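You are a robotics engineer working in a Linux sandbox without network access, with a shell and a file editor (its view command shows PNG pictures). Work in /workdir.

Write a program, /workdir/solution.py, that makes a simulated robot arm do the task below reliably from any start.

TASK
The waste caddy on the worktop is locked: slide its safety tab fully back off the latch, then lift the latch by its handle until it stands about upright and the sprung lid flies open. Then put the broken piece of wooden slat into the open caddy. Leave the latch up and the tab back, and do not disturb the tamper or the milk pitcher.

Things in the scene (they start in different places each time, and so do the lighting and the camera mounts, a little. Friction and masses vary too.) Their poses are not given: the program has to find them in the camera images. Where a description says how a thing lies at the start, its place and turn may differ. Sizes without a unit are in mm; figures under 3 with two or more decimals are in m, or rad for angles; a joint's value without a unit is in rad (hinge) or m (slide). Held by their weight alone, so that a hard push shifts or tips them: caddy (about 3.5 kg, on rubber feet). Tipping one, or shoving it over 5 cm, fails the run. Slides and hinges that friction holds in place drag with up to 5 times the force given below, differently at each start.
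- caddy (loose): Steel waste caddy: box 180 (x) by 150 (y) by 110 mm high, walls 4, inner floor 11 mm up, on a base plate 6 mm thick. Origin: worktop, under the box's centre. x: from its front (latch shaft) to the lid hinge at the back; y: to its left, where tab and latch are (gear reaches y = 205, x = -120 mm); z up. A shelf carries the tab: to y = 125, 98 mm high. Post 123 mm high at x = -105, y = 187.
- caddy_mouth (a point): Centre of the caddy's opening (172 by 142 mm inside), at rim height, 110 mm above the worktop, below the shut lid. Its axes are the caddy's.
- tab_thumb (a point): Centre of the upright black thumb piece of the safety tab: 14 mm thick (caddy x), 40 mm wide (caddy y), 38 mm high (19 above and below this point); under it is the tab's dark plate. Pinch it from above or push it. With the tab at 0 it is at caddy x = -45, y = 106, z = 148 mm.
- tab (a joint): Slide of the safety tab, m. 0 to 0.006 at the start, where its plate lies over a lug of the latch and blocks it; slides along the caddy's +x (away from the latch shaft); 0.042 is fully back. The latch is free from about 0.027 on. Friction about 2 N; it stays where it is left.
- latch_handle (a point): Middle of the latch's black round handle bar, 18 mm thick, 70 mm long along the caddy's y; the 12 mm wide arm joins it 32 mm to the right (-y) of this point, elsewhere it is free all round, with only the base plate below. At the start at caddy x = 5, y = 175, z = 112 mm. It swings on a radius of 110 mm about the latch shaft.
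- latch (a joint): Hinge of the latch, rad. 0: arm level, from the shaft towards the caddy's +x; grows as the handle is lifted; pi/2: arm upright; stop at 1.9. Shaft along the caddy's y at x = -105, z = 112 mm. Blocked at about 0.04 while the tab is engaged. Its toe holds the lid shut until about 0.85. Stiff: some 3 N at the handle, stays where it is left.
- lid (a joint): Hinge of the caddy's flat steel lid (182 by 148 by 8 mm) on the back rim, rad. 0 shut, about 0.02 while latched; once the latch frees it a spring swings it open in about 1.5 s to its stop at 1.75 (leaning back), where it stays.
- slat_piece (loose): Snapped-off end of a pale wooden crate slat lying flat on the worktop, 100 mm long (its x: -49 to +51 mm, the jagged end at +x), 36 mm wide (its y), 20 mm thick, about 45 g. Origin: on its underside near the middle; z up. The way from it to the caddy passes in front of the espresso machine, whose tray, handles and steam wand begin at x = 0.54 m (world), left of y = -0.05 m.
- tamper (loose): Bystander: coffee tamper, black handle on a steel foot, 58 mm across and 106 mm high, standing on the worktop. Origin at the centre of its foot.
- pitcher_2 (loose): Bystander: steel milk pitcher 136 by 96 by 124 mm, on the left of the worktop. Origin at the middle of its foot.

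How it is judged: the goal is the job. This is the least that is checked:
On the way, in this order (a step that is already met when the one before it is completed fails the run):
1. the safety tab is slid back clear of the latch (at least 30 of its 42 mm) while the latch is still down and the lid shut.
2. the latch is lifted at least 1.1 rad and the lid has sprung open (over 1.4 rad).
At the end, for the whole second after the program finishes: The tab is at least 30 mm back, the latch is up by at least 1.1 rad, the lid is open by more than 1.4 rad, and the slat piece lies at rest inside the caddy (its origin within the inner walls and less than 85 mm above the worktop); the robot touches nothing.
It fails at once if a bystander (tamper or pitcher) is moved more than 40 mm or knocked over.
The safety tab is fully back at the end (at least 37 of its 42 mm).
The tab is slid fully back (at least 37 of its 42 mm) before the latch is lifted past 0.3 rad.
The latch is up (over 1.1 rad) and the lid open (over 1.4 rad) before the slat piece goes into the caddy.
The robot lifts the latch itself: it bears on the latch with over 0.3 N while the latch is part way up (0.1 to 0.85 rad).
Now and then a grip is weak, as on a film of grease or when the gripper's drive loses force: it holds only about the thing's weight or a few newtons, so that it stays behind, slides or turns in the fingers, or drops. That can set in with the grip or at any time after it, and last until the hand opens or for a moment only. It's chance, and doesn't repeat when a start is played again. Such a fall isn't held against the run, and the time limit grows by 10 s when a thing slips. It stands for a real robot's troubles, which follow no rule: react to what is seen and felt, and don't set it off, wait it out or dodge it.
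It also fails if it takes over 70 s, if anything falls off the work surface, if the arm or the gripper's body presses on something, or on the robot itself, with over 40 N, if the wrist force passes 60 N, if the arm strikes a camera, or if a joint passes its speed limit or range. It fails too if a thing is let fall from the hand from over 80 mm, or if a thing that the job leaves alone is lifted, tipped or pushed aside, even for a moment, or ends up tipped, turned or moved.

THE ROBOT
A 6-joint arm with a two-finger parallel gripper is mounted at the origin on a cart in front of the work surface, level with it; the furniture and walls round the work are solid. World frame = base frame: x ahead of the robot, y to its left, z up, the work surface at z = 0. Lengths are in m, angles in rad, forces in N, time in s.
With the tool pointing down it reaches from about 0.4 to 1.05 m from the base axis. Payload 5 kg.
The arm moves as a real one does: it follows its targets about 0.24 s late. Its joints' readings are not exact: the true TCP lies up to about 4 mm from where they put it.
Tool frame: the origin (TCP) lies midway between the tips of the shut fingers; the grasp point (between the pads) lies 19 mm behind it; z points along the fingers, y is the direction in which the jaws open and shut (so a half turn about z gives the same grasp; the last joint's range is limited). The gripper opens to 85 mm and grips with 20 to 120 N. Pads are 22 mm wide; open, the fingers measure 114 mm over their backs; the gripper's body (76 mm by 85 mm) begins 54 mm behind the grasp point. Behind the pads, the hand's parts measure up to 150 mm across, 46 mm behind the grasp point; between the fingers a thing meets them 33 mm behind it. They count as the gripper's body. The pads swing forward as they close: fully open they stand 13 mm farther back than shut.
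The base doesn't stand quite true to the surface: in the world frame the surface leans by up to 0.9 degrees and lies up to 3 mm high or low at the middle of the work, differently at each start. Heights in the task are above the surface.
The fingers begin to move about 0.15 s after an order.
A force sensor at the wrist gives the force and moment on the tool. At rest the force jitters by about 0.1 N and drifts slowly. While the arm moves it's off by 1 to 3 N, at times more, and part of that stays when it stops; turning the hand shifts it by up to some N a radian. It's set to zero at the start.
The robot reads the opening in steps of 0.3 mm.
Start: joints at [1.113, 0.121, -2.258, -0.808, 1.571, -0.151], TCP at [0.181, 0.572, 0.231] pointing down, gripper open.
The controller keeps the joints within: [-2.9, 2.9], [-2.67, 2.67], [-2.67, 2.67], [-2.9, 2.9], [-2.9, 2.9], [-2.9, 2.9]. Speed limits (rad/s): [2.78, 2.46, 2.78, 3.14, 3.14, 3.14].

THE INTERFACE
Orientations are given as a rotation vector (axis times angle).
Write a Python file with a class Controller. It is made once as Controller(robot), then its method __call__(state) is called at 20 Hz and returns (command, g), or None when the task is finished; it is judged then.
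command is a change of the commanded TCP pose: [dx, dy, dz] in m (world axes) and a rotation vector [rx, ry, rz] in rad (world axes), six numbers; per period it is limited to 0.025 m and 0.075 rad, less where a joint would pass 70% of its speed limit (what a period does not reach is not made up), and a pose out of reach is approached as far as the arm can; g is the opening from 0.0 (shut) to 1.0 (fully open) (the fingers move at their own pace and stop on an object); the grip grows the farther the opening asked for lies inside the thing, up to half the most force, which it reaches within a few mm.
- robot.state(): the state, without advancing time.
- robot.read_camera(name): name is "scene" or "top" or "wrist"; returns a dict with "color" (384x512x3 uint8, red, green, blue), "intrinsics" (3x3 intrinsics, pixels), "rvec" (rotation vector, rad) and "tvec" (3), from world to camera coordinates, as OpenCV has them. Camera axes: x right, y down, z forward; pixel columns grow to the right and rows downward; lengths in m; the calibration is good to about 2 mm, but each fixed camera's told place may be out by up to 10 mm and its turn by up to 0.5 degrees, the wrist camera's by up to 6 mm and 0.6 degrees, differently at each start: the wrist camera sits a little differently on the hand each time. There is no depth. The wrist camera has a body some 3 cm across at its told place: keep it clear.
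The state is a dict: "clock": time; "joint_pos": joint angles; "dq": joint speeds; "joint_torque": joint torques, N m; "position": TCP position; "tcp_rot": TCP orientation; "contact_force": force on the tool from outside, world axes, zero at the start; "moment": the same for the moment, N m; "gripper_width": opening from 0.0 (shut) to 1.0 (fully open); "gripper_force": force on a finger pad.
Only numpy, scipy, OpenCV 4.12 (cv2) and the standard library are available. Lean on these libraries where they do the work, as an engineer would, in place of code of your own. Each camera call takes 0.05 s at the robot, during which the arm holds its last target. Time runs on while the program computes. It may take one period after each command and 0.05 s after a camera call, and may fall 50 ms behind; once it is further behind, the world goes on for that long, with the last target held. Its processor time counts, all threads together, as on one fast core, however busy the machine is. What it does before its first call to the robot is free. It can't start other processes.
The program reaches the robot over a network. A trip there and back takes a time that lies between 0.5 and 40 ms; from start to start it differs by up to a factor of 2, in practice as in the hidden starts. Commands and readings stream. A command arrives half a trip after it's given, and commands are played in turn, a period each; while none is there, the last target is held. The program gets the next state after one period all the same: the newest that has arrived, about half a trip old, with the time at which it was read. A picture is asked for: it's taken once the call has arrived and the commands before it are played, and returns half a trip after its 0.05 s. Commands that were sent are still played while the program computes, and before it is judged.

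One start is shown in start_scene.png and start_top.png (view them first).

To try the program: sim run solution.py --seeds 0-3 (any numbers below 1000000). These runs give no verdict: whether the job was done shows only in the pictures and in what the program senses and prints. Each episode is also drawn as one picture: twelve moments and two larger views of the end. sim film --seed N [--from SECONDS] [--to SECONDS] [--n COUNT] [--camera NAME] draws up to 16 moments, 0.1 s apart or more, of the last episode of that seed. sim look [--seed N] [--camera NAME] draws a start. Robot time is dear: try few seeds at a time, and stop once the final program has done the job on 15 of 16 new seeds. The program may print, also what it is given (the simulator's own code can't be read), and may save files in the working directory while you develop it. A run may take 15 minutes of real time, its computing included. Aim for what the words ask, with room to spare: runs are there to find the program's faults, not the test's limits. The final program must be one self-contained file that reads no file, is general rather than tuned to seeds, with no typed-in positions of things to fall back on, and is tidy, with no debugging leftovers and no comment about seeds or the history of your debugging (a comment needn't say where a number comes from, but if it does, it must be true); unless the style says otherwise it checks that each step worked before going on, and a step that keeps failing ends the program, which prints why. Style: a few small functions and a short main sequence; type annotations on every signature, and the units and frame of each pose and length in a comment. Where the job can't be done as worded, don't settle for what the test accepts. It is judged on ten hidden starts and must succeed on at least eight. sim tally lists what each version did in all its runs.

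```bash
cd /workdir; ls -la; sim --help; nproc; python3 -c "import numpy,scipy,cv2;print(numpy.__version__,scipy.__version__,cv2.__version__)"
```

View /workdir/start_scene.png

View /workdir/start_top.png

```text
total 496
drwxr-xr-x  3 agent agent   4096 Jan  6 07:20 .
drwxr-xr-x 23 root  root    4096 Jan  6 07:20 ..
drwxr-xr-x  2 agent agent   4096 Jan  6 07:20 pics
-rw-r--r--  1 agent agent 254121 Jan  1  1970 start_scene.png
-rw-r--r--  1 agent agent 234357 Jan  1  1970 start_top.png
usage: sim [-h] {run,look,film,tally} ...

positional arguments:
  {run,look,film,tally}

options:
  -h, --help            show this help message and exit
4
2.3.5 1.16.1 4.12.0
```

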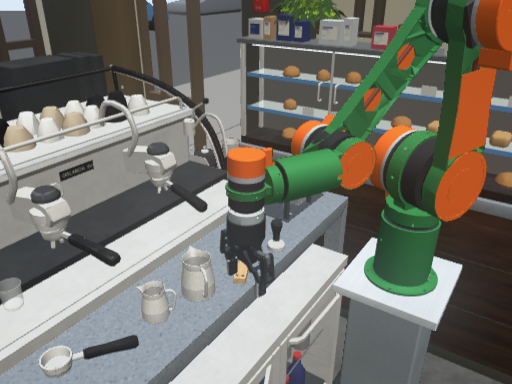

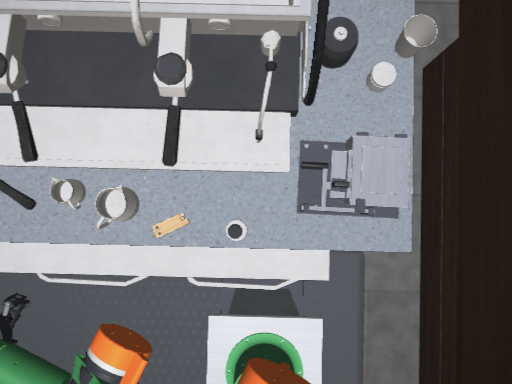

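```bash
cd /workdir; for c in run look film tally; do sim $c --help; done; ls pics; sim tally
```

```bash
cd /workdir; for s in 0 1 2 3 4 5; do sim look --seed $s --camera top; done; sim look --seed 0 --camera wrist; sim look --seed 0 --camera scene; ls pics
```

```text
usage: sim run [-h] [--seeds SEEDS] [--film] program

positional arguments:
  program

options:
  -h, --help     show this help message and exit
  --seeds SEEDS
  --film
usage: sim look [-h] [--seed SEED] [--camera CAMERA]

options:
  -h, --help       show this help message and exit
  --seed SEED
  --camera CAMERA
usage: sim film [-h] [--seed SEED] [--from START] [--to STOP] [--n N]
                [--camera CAMERA]

options:
  -h, --help       show this help message and exit
  --seed SEED
  --from START
  --to STOP
  --n N
  --camera CAMERA
usage: sim tally [-h] [program]

positional arguments:
  program

options:
  -h, --help  show this help message and exit
no runs yet
```

```text
picture: /workdir/pics/look_1.png
picture: /workdir/pics/look_2.png
picture: /workdir/pics/look_3.png
picture: /workdir/pics/look_4.png
picture: /workdir/pics/look_5.png
picture: /workdir/pics/look_6.png
picture: /workdir/pics/look_7.png
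picture: /workdir/pics/look_8.png
look_1.png
look_2.png
look_3.png
look_4.png
look_5.png
look_6.png
look_7.png
look_8.png
```

```bash
cd /workdir; python3 -c "
import cv2,numpy as np
im=[cv2.imread(f'pics/look_{i}.png') for i in range(1,9)]
print([i.shape for i in im])
im=[cv2.resize(i,(512,384)) for i in im]
cv2.imwrite('m.png',np.vstack([np.hstack(im[0:3]),np.hstack(im[3:6]),np.hstack(im[6:8]+[im[0]*0])]))"
```

View /workdir/m.png

```text
[(384, 512, 3), (384, 512, 3), (384, 512, 3), (384, 512, 3), (384, 512, 3), (384, 512, 3), (384, 512, 3), (384, 512, 3)]
```

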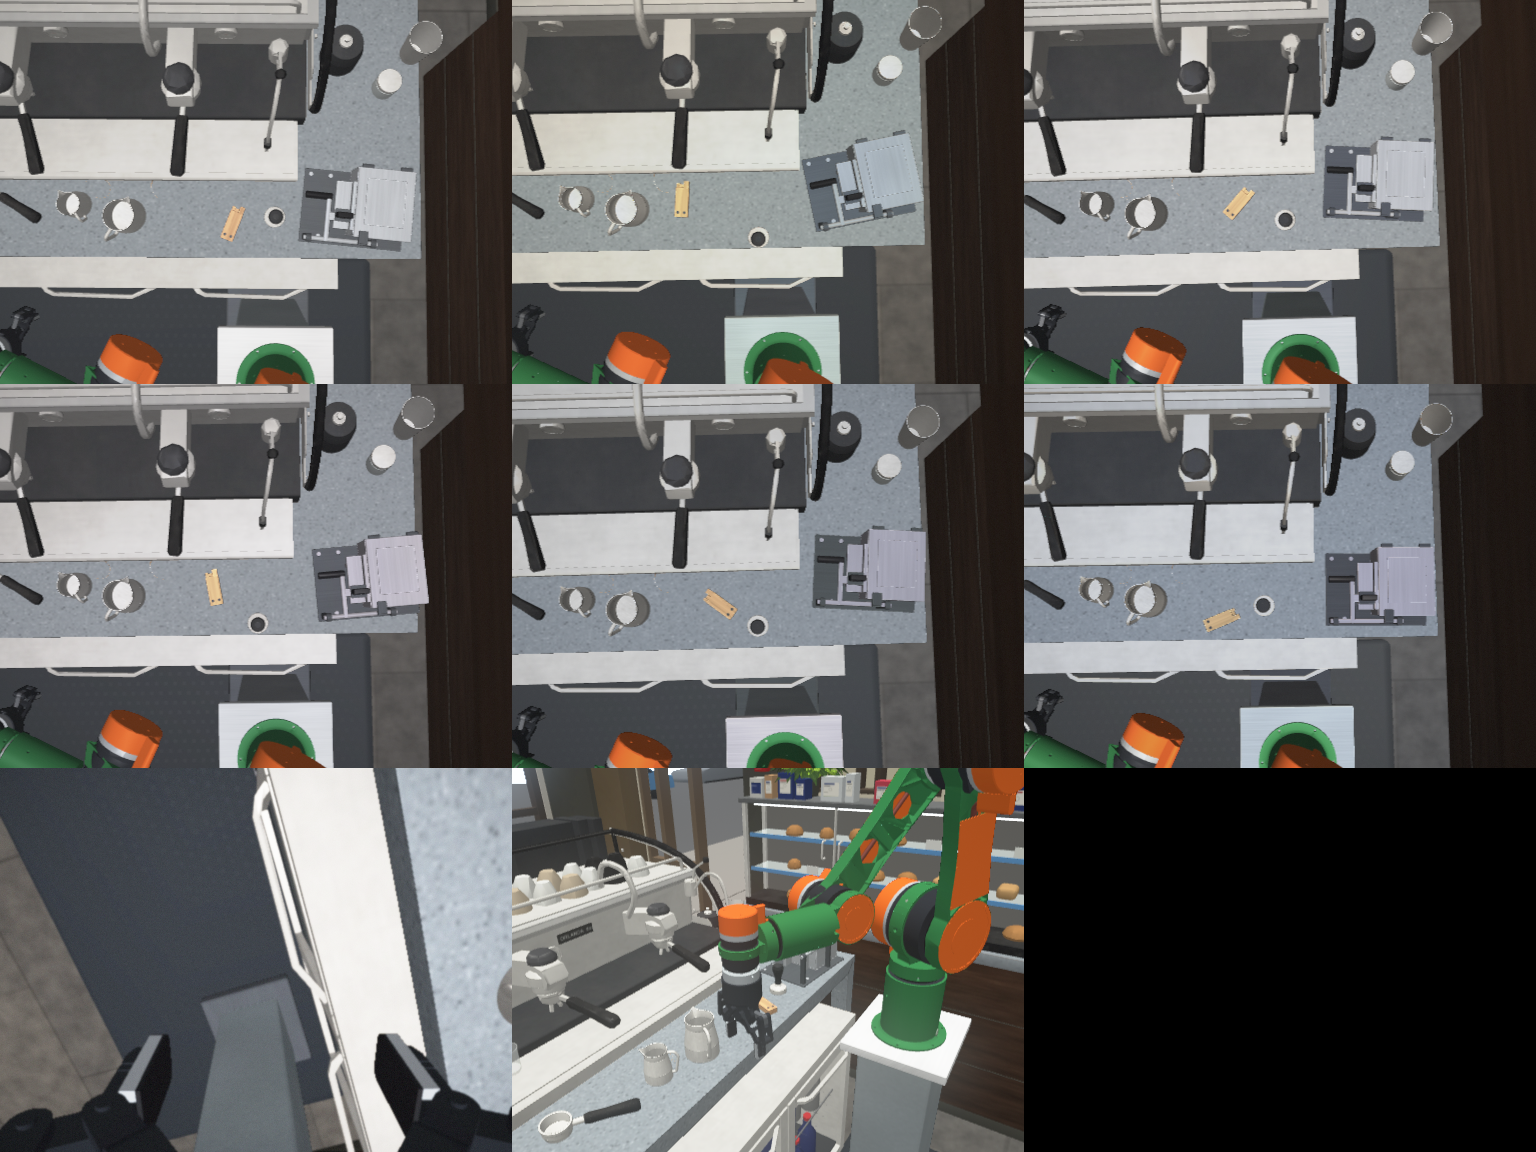

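```bash
cd /workdir; mkdir -p d; cat > probe0.py <<'E'
import numpy as np, pickle, cv2, time
from scipy.spatial.transform import Rotation as R
np.set_printoptions(precision=4,suppress=True)
class Controller:
    def __init__(s,robot):
        s.r=robot
    def __call__(s,st):
        print(st)
        o={'st':st}
        for n in ('scene','top','wrist'):
            c=s.r.read_camera(n); o[n]=c
            Rm=R.from_rotvec(c['rvec']).as_matrix(); p=-Rm.T@c['tvec']
            print(n,c['intrinsics'],p,Rm.T, list(c))
        T=R.from_rotvec(st['tcp_rot']).as_matrix()
        print(T, T.T@(p-st['position']), T.T@Rm.T)
        pickle.dump(o,open('d/p0.pkl','wb'))
        return None
E
sim run probe0.py --seeds 0; ls d pics
```

```text
seed 0: ran (1.47 s)
  peaks (forces smoothed over 0.04 s; joint_speed as a share of its limit): {'wrist_N': 0.03, 'joint_speed': 0.0}
  printed:
    {'clock': 0.0, 'joint_pos': array([ 1.1129,  0.1213, -2.2586, -0.8082,  1.5708, -0.1511]), 'dq': array([ 0.0016, -0.001 , -0.0032, -0.0021, -0.0027, -0.0001]), 'joint_torque': array([ -0.0003, -53.0048,  31.5148,  -9.9908,  -0.011 ,   0.0183]), 'position': array([0.1811, 0.5717, 0.2308]), 'tcp_rot': array([ 2.5344,  1.8557, -0.0012]), 'contact_force': array([0., 0., 0.]), 'moment': array([-0.    , -0.0004,  0.0002]), 'gripper_force': 0.0, 'gripper_width': 1.0005737704918034}
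    scene [[448.535    0.     251.6101]
     [  0.     448.535  195.1413]
     [  0.       0.       1.    ]] [-0.2677  1.1481  0.8054] [[-0.839  -0.2301  0.4931]
     [-0.5435  0.3997 -0.7381]
     [-0.0272 -0.8873 -0.4604]] ['color', 'intrinsics', 'rvec', 'tvec']
    top [[508.4818   0.     255.1124]
     [  0.     508.4818 191.3718]
     [  0.       0.       1.    ]] [0.4472 0.0482 1.4276] [[-0.0002 -0.9983  0.0578]
     [-1.      0.0006  0.0071]
     [-0.0071 -0.0578 -0.9983]] ['color', 'intrinsics', 'rvec', 'tvec']
    wrist [[351.1653   0.     258.3639]
     [  0.     351.1653 190.7578]
     [  0.       0.       1.    ]] [0.2012 0.6473 0.3743] [[ 0.9535 -0.2864 -0.0941]
     [-0.3014 -0.9068 -0.2947]
     [-0.0009  0.3094 -0.9509]] ['color', 'intrinsics', 'rvec', 'tvec']
    [[ 0.302   0.9533 -0.0004]
     [ 0.9533 -0.302  -0.0008]
     [-0.0009 -0.0001 -1.    ]] [ 0.078  -0.0037 -0.1436] [[ 0.0006 -0.9512 -0.3085]
     [ 1.      0.0008 -0.0006]
     [ 0.0008 -0.3085  0.9512]]
1 run
d:
p0.pkl

pics:
look_1.png
look_2.png
look_3.png
look_4.png
look_5.png
look_6.png
look_7.png
look_8.png
```

```bash
cd /workdir; cat > probe1.py <<'E'
import numpy as np, pickle, cv2, time
from scipy.spatial.transform import Rotation as R
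np.set_printoptions(precision=4,suppress=True)
def down(yaw,tx=0,ty=0): return R.from_euler('xy',[tx,ty])*R.from_euler('z',yaw)*R.from_euler('x',np.pi)
class Controller:
    def __init__(s,robot):
        s.r=robot; s.gen=None; s.log=[]; s.im=[]; s.g=1.
    def move(s,p,r,v=.3,w=1.1):
        p=np.array(p,float); d=p-s.p; rv=(r*s.R.inv()).as_rotvec()
        n=int(max(np.linalg.norm(d)/v,np.linalg.norm(rv)/w,.2)*1.5*20)+1
        u=np.linspace(0,1,n+1); u=u*u*(3-2*u)
        for k in np.diff(u): yield np.r_[d*k,rv*k]
        s.p=p;s.R=r
    def wait(s,n):
        for _ in range(n): yield np.zeros(6)
    def snap(s,names=('wrist',)):
        yield from s.wait(10)
        o={'st':s.st}
        for n in names:o[n]=s.r.read_camera(n)
        s.im.append(o); print(len(s.im)-1,s.st['clock'],s.p,s.st['position'],s.st['joint_pos'],s.st['contact_force'])
    def main(s):
        s.p=s.st['position'].copy(); s.R=R.from_rotvec(s.st['tcp_rot'])
        yield from s.snap(('top','scene','wrist'))
        yield from s.move([.36,.36,.33],down(0))
        yield from s.move([.42,.2,.30],down(-np.pi/2))
        yield from s.snap()
        yield from s.move([.44,-.08,.30],down(-np.pi/2))
        yield from s.snap(('top','scene','wrist'))
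        yield from s.move([.44,-.15,.24],down(-np.pi/2))
        yield from s.snap()
        s.g=0.
        yield from s.wait(15)
        yield from s.snap()
        s.g=.5
        yield from s.move([.44,-.15,.30],down(0))
        yield from s.snap()
        s.g=1.
        yield from s.move([.44,-.15,.30],down(np.pi/2))
        yield from s.snap()
        yield from s.move([.44,-.15,.30],down(0,.3,.2))
        yield from s.snap()
        yield from s.move([.44,-.15,.30],down(-1.5,-.3,-.3))
        yield from s.snap(('top','scene','wrist'))
        yield from s.move([.44,-.05,.27],down(-np.pi/2))
        yield from s.move([.36,-.05,.27],down(-np.pi/2),v=.1)
        yield from s.snap(('top','scene','wrist'))
    def __call__(s,st):
        s.st=st
        if s.gen is None: s.gen=s.main()
        c=next(s.gen,None)
        s.log.append((st,c))
        if c is None:
            pickle.dump((s.log,s.im),open('d/p1.pkl','wb')); return None
        return c,s.g
E
sim run probe1.py --seeds 0; ls pics
```

```text
seed 0: ran (24.66 s)
  peaks (forces smoothed over 0.04 s; joint_speed as a share of its limit): {'wrist_N': 1.17, 'joint_speed': 0.47}
  printed:
    0 0.5 [0.1811 0.5717 0.2308] [0.1811 0.5717 0.231 ] [ 1.1129  0.121  -2.2587 -0.8083  1.5708 -0.1511] [-0.0647 -0.0781 -0.0139]
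    1 5.075 [0.42 0.2  0.3 ] [0.42   0.2007 0.3006] [ 0.251  -0.4025 -2.4765 -0.5029  1.5701  1.8198] [-0.2804 -9.2911 -0.2234]
    2 7.0833 [ 0.44 -0.08  0.3 ] [ 0.44   -0.0784  0.3007] [-0.3792 -0.4698 -2.512  -0.4723  1.5699  1.19  ] [-0.3035 -9.1517 -0.0762]
    3 8.2583 [ 0.44 -0.15  0.24] [ 0.4412 -0.1491  0.2437] [-0.5204 -0.2659 -2.5692 -0.7383  1.5699  1.0493] [-0.1565 -9.3782  0.2673]
    4 9.5667 [ 0.44 -0.15  0.24] [ 0.4401 -0.1497  0.2405] [-0.5229 -0.2592 -2.5707 -0.7411  1.5699  1.0479] [-0.3114 -9.3168  0.1143]
    5 12.2833 [ 0.44 -0.15  0.3 ] [ 0.44   -0.1496  0.3   ] [-0.5235 -0.4044 -2.4794 -0.5043  1.571  -0.522 ] [ 3.7892 -3.9416 -0.2041]
    6 14.9917 [ 0.44 -0.15  0.3 ] [ 0.4402 -0.1497  0.3006] [-0.5237 -0.4049 -2.478  -0.5022  1.5717 -2.0931] [-1.3483  0.1688 -0.1209]
    7 17.8 [ 0.44 -0.15  0.3 ] [ 0.4401 -0.1496  0.3006] [-0.5941 -0.2572 -2.1993 -0.0406  1.7097 -0.5885] [ 3.5382 -3.6567 -0.7596]
    8 20.6583 [ 0.44 -0.15  0.3 ] [ 0.4692 -0.1594  0.3226] [-0.445  -0.2595 -2.6712 -1.2124  1.4311  1.0748] [-0.1982 -9.221   1.361 ]
    9 23.1833 [ 0.36 -0.05  0.27] [ 0.3889 -0.0587  0.2902] [-0.3868 -0.657  -2.597  -0.3402  1.5796  1.1837] [-0.4115 -9.3006 -0.0997]
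seed 0 drawn, picture: /workdir/pics/film_2_0.png
1 run
film_2_0.png
look_1.png
look_2.png
look_3.png
look_4.png
look_5.png
look_6.png
look_7.png
look_8.png
```

```bash
cd /workdir; python3 -c "
import cv2,numpy as np,pickle
log,im=pickle.load(open('d/p1.pkl','rb'))
w=[o['wrist']['color'][...,::-1] for o in im[1:]]
cv2.imwrite('m.png',np.vstack([np.hstack(w[i:i+3]) for i in (0,3,6)]))"
```

View /workdir/m.png

View /workdir/pics/film_2_0.png

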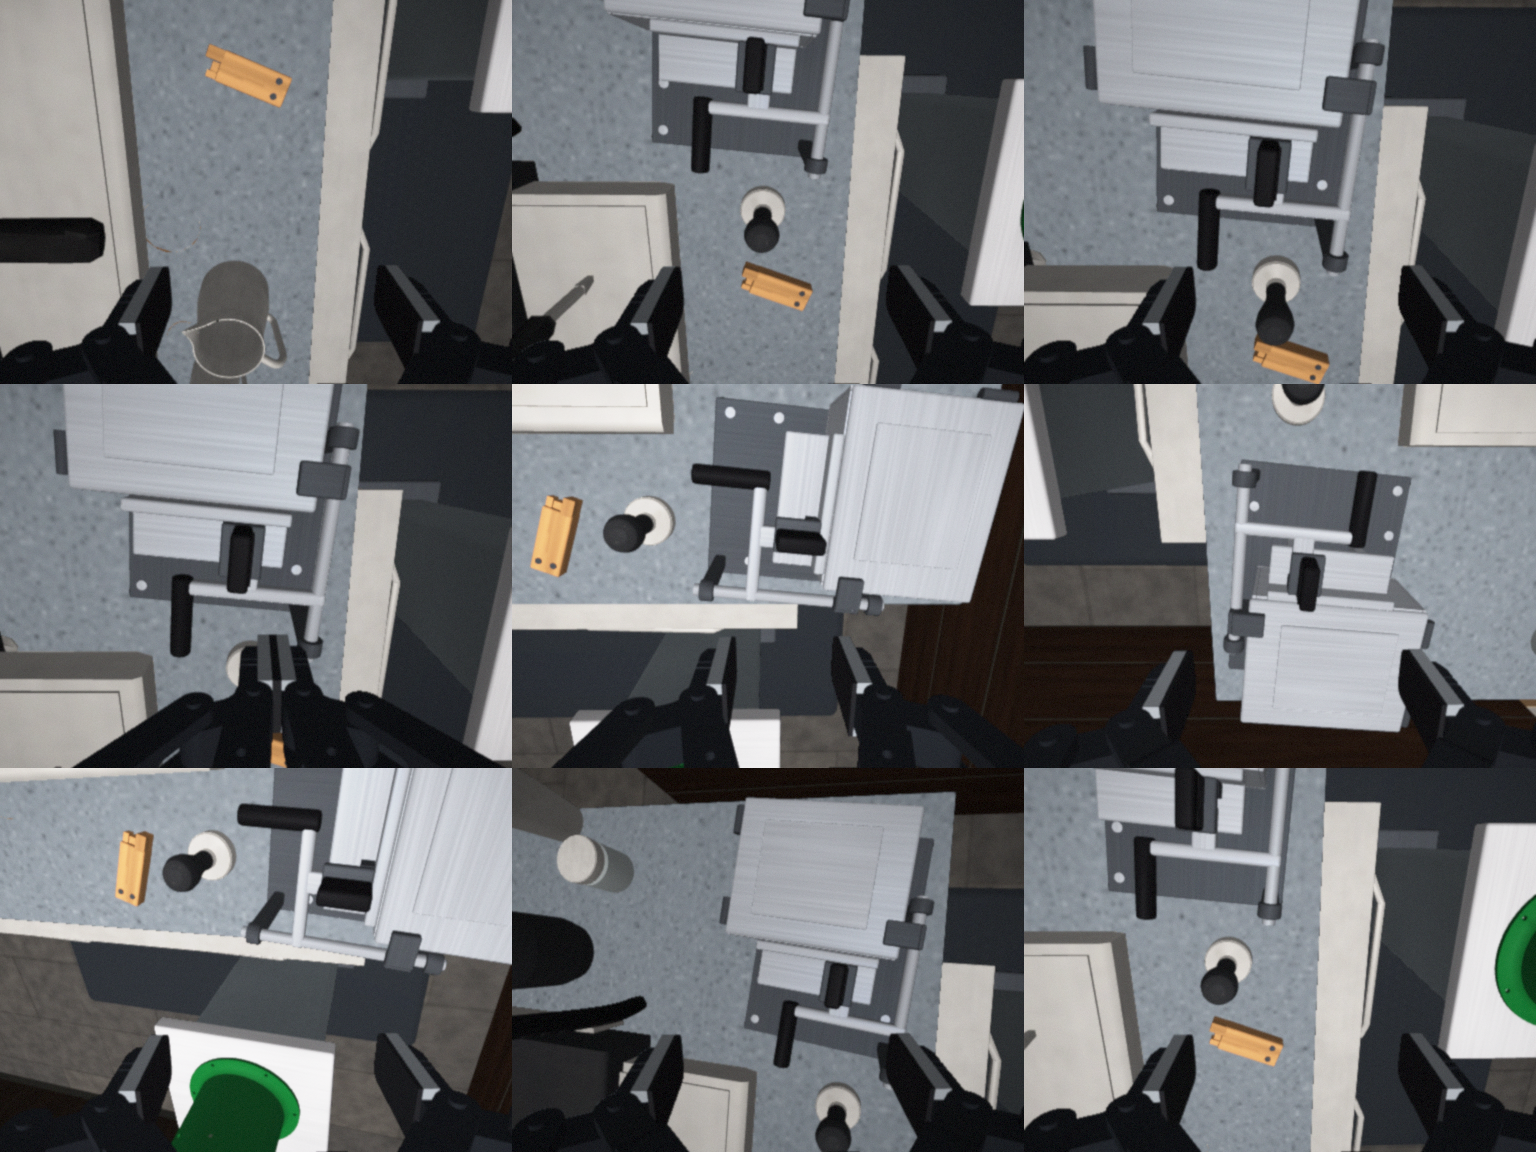

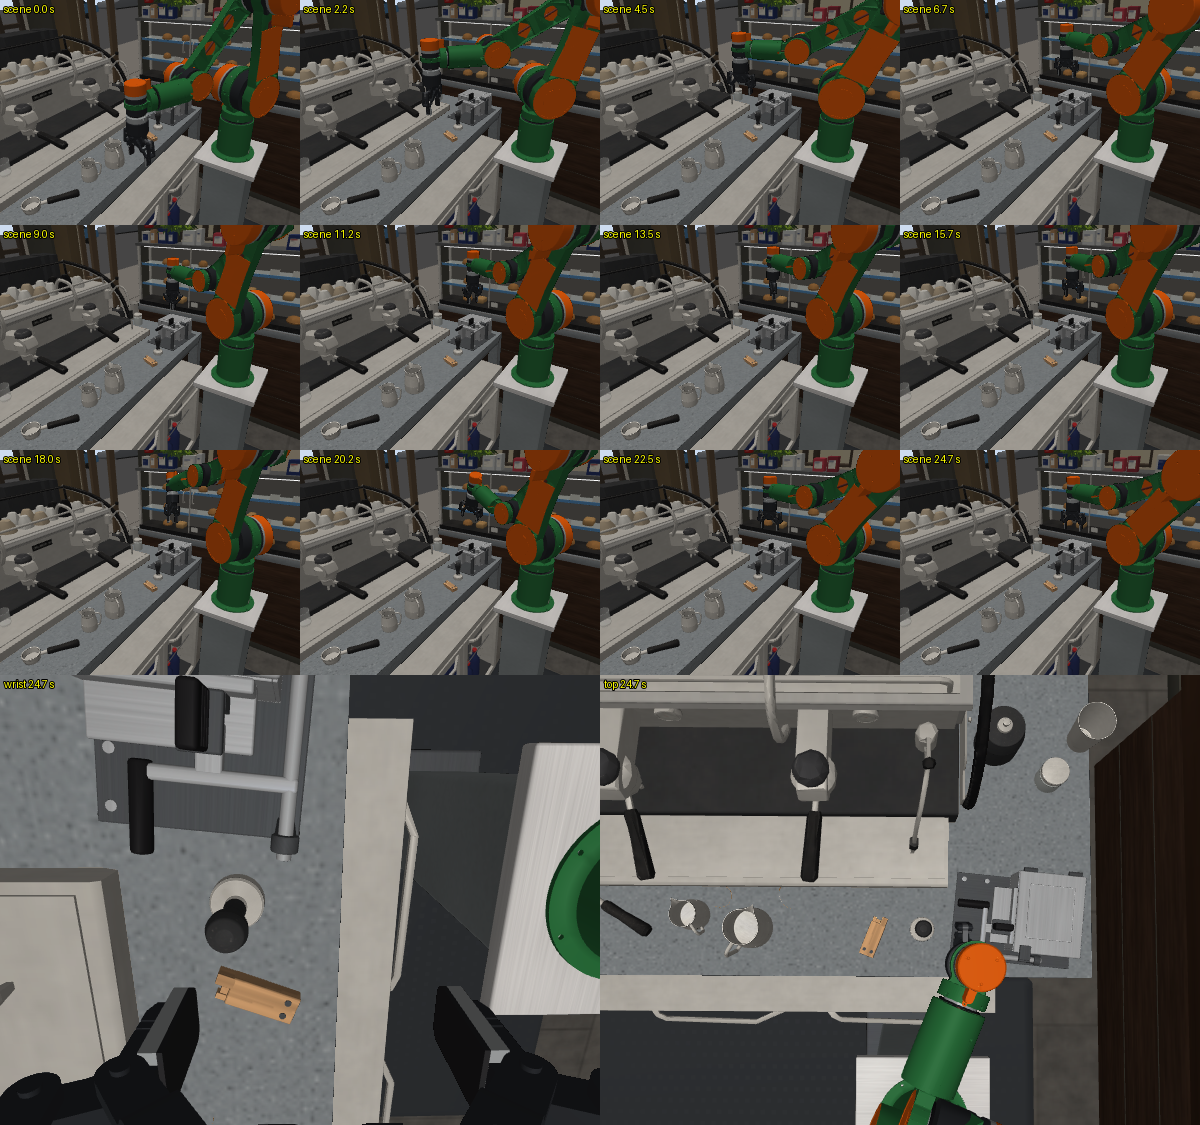

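```bash
cd /workdir; cat > fk.py <<'E'
import numpy as np,pickle
from scipy.spatial.transform import Rotation as R
from scipy.optimize import least_squares
np.set_printoptions(precision=4,suppress=True,linewidth=150)
log,im=pickle.load(open('d/p1.pkl','rb'))
Q=np.array([s['joint_pos'] for s,c in log]);P=np.array([s['position'] for s,c in log]);RR=R.from_rotvec([s['tcp_rot'] for s,c in log])
def fk(x,q):
    d1,a1,a2,a3,d4,d5,d6,e2,e3=x
    t2=q[:,1];t3=t2-q[:,2];t4=t3+q[:,3]
    r=a1+a2*np.sin(t2)+a3*np.sin(t3)+d5*np.sin(t4)+e2*np.cos(t2)+e3*np.cos(t3)
    z=d1+a2*np.cos(t2)+a3*np.cos(t3)+d5*np.cos(t4)-e2*np.sin(t2)-e3*np.sin(t3)
    Rb=R.from_euler('z',q[:,0])
    return Rb.apply(np.c_[r,0*r+d4,z])+d6*RR.as_matrix()[:,:,2]
s=least_squares(lambda x:(fk(x,Q)-P).ravel(),[.2,0,.5,.5,.1,.2,.3,0,0]);print(s.x,np.abs(s.fun).max())
# lag
C=np.cumsum([c[:3] for s,c in log[:-1]],0)+P[0]
t=np.array([s['clock'] for s,c in log])
for i in range(8,60,2):print(t[i],C[i-1],P[i],log[i][0]['contact_force'])
for o in im:
    c=o['wrist'];Rm=R.from_rotvec(c['rvec']).as_matrix(); p=-Rm.T@c['tvec'];T=R.from_rotvec(o['st']['tcp_rot']).as_matrix()
    print(T.T@(p-o['st']['position']),R.from_matrix(T.T@Rm.T).as_rotvec(),o['st']['gripper_width'])
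E
python3 fk.py
python3 -c "
import cv2,numpy as np,pickle
log,im=pickle.load(open('d/p1.pkl','rb'))
w=[cv2.resize(im[i]['wrist']['color'][...,::-1],None,fx=2,fy=2,interpolation=cv2.INTER_CUBIC) for i in (4,6,5)]
w.append(cv2.resize(im[0]['top']['color'][120:120+144,260:260+192,::-1],(1024,768),interpolation=cv2.INTER_CUBIC))
cv2.imwrite('m.png',np.vstack([np.hstack(w[i:i+2]) for i in (0,2)]))"
```

View /workdir/m.png

```text
[ 0.3491 -0.      0.4156  0.4133  0.0903  0.2575  0.2315 -0.     -0.    ] 5.4128868054448276e-11
0.4 [0.1811 0.5717 0.2308] [0.1811 0.5717 0.231 ] [-0.034   0.0145  0.027 ]
0.5 [0.1811 0.5717 0.2308] [0.1811 0.5717 0.231 ] [-0.0647 -0.0781 -0.0139]
0.775 [0.1828 0.5697 0.2318] [0.1811 0.5717 0.231 ] [-0.1038 -0.073  -0.0666]
0.875 [0.1876 0.564  0.2344] [0.1813 0.5717 0.2314] [-0.2867  0.0526 -0.3072]
0.975 [0.195  0.5551 0.2386] [0.1831 0.5703 0.2326] [-0.6728  0.3543 -0.314 ]
1.075 [0.2048 0.5436 0.244 ] [0.1872 0.5651 0.2342] [-0.3113  0.9857 -0.1837]
1.175 [0.2165 0.5297 0.2505] [0.1938 0.5569 0.2376] [ 0.1488 -0.1359 -0.3103]
1.275 [0.2298 0.5141 0.2578] [0.2028 0.5465 0.243 ] [-0.0602  0.162  -0.2096]
1.375 [0.2441 0.4972 0.2657] [0.2137 0.5339 0.2494] [ 0.6651  1.0098 -0.9381]
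1.475 [0.2591 0.4794 0.2741] [0.2262 0.5194 0.2564] [1.225  0.0303 0.0687]
1.575 [0.2744 0.4613 0.2825] [0.24   0.5033 0.2642] [ 1.1781 -0.1612 -0.2581]
1.675 [0.2896 0.4433 0.291 ] [0.2546 0.4862 0.2725] [ 1.8605 -1.3112 -0.15  ]
1.775 [0.3043 0.4259 0.2991] [0.2696 0.4686 0.281 ] [ 2.0681 -0.2811 -0.4806]
1.875 [0.3181 0.4096 0.3068] [0.2846 0.4509 0.2896] [ 3.1063 -1.7987  0.0554]
1.975 [0.3306 0.3948 0.3137] [0.2993 0.4336 0.2979] [ 3.0841 -2.788  -0.0351]
2.075 [0.3414 0.382  0.3197] [0.3131 0.417  0.3056] [ 3.473  -2.5522 -0.0995]
2.175 [0.3501 0.3717 0.3245] [0.3252 0.4013 0.3116] [ 2.7556 -2.9536 -0.0175]
2.275 [0.3563 0.3644 0.3279] [0.336  0.3877 0.3172] [ 4.3529 -2.97    0.2686]
2.375 [0.3596 0.3605 0.3298] [0.3454 0.3767 0.3226] [ 3.3344 -3.9542  0.0672]
2.475 [0.3601 0.3597 0.33  ] [0.3523 0.3686 0.3266] [ 3.6325 -3.9046 -0.058 ]
2.575 [0.3608 0.3578 0.3296] [0.3566 0.364  0.329 ] [ 3.81  -4.188  0.277]
2.675 [0.3622 0.354  0.3289] [0.3586 0.3616 0.3294] [ 3.9038 -3.7428 -0.1332]
2.775 [0.3643 0.3487 0.3279] [0.3602 0.3594 0.3294] [ 3.9985 -3.6805 -0.7133]
2.875 [0.3668 0.3419 0.3266] [0.3622 0.3562 0.3297] [ 3.9386 -4.2565  0.0057]
2.975 [0.3698 0.3339 0.3251] [0.364  0.351  0.3289] [ 3.9312 -4.3602  0.0284]
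3.075 [0.3731 0.325  0.3234] [0.3661 0.3447 0.3276] [ 3.8057 -3.9546  0.3933]
[ 0.078  -0.0037 -0.1435] [-0.2456 -0.2468  1.556 ] 1.0005737704918034
[ 0.0781 -0.0037 -0.1435] [-0.2457 -0.2468  1.5561] 1.0005737704918034
[ 0.0786 -0.0038 -0.1435] [-0.2458 -0.2468  1.5564] 1.0005737704918034
[ 0.0781 -0.0037 -0.1436] [-0.2455 -0.2468  1.5559] 1.0005737704918034
[ 0.0781 -0.0037 -0.1435] [-0.2457 -0.2468  1.556 ] 0.0
[ 0.0781 -0.0037 -0.1435] [-0.2457 -0.2467  1.5559] 0.4984543325526932
[ 0.078  -0.0037 -0.1435] [-0.2457 -0.2468  1.5559] 1.0005737704918034
[ 0.0781 -0.0037 -0.1435] [-0.2456 -0.2468  1.5561] 1.0005737704918034
[ 0.0779 -0.0037 -0.1432] [-0.246  -0.2462  1.5566] 1.0005737704918034
[ 0.078  -0.0034 -0.144 ] [-0.2443 -0.247   1.5559] 1.0005737704918034
```

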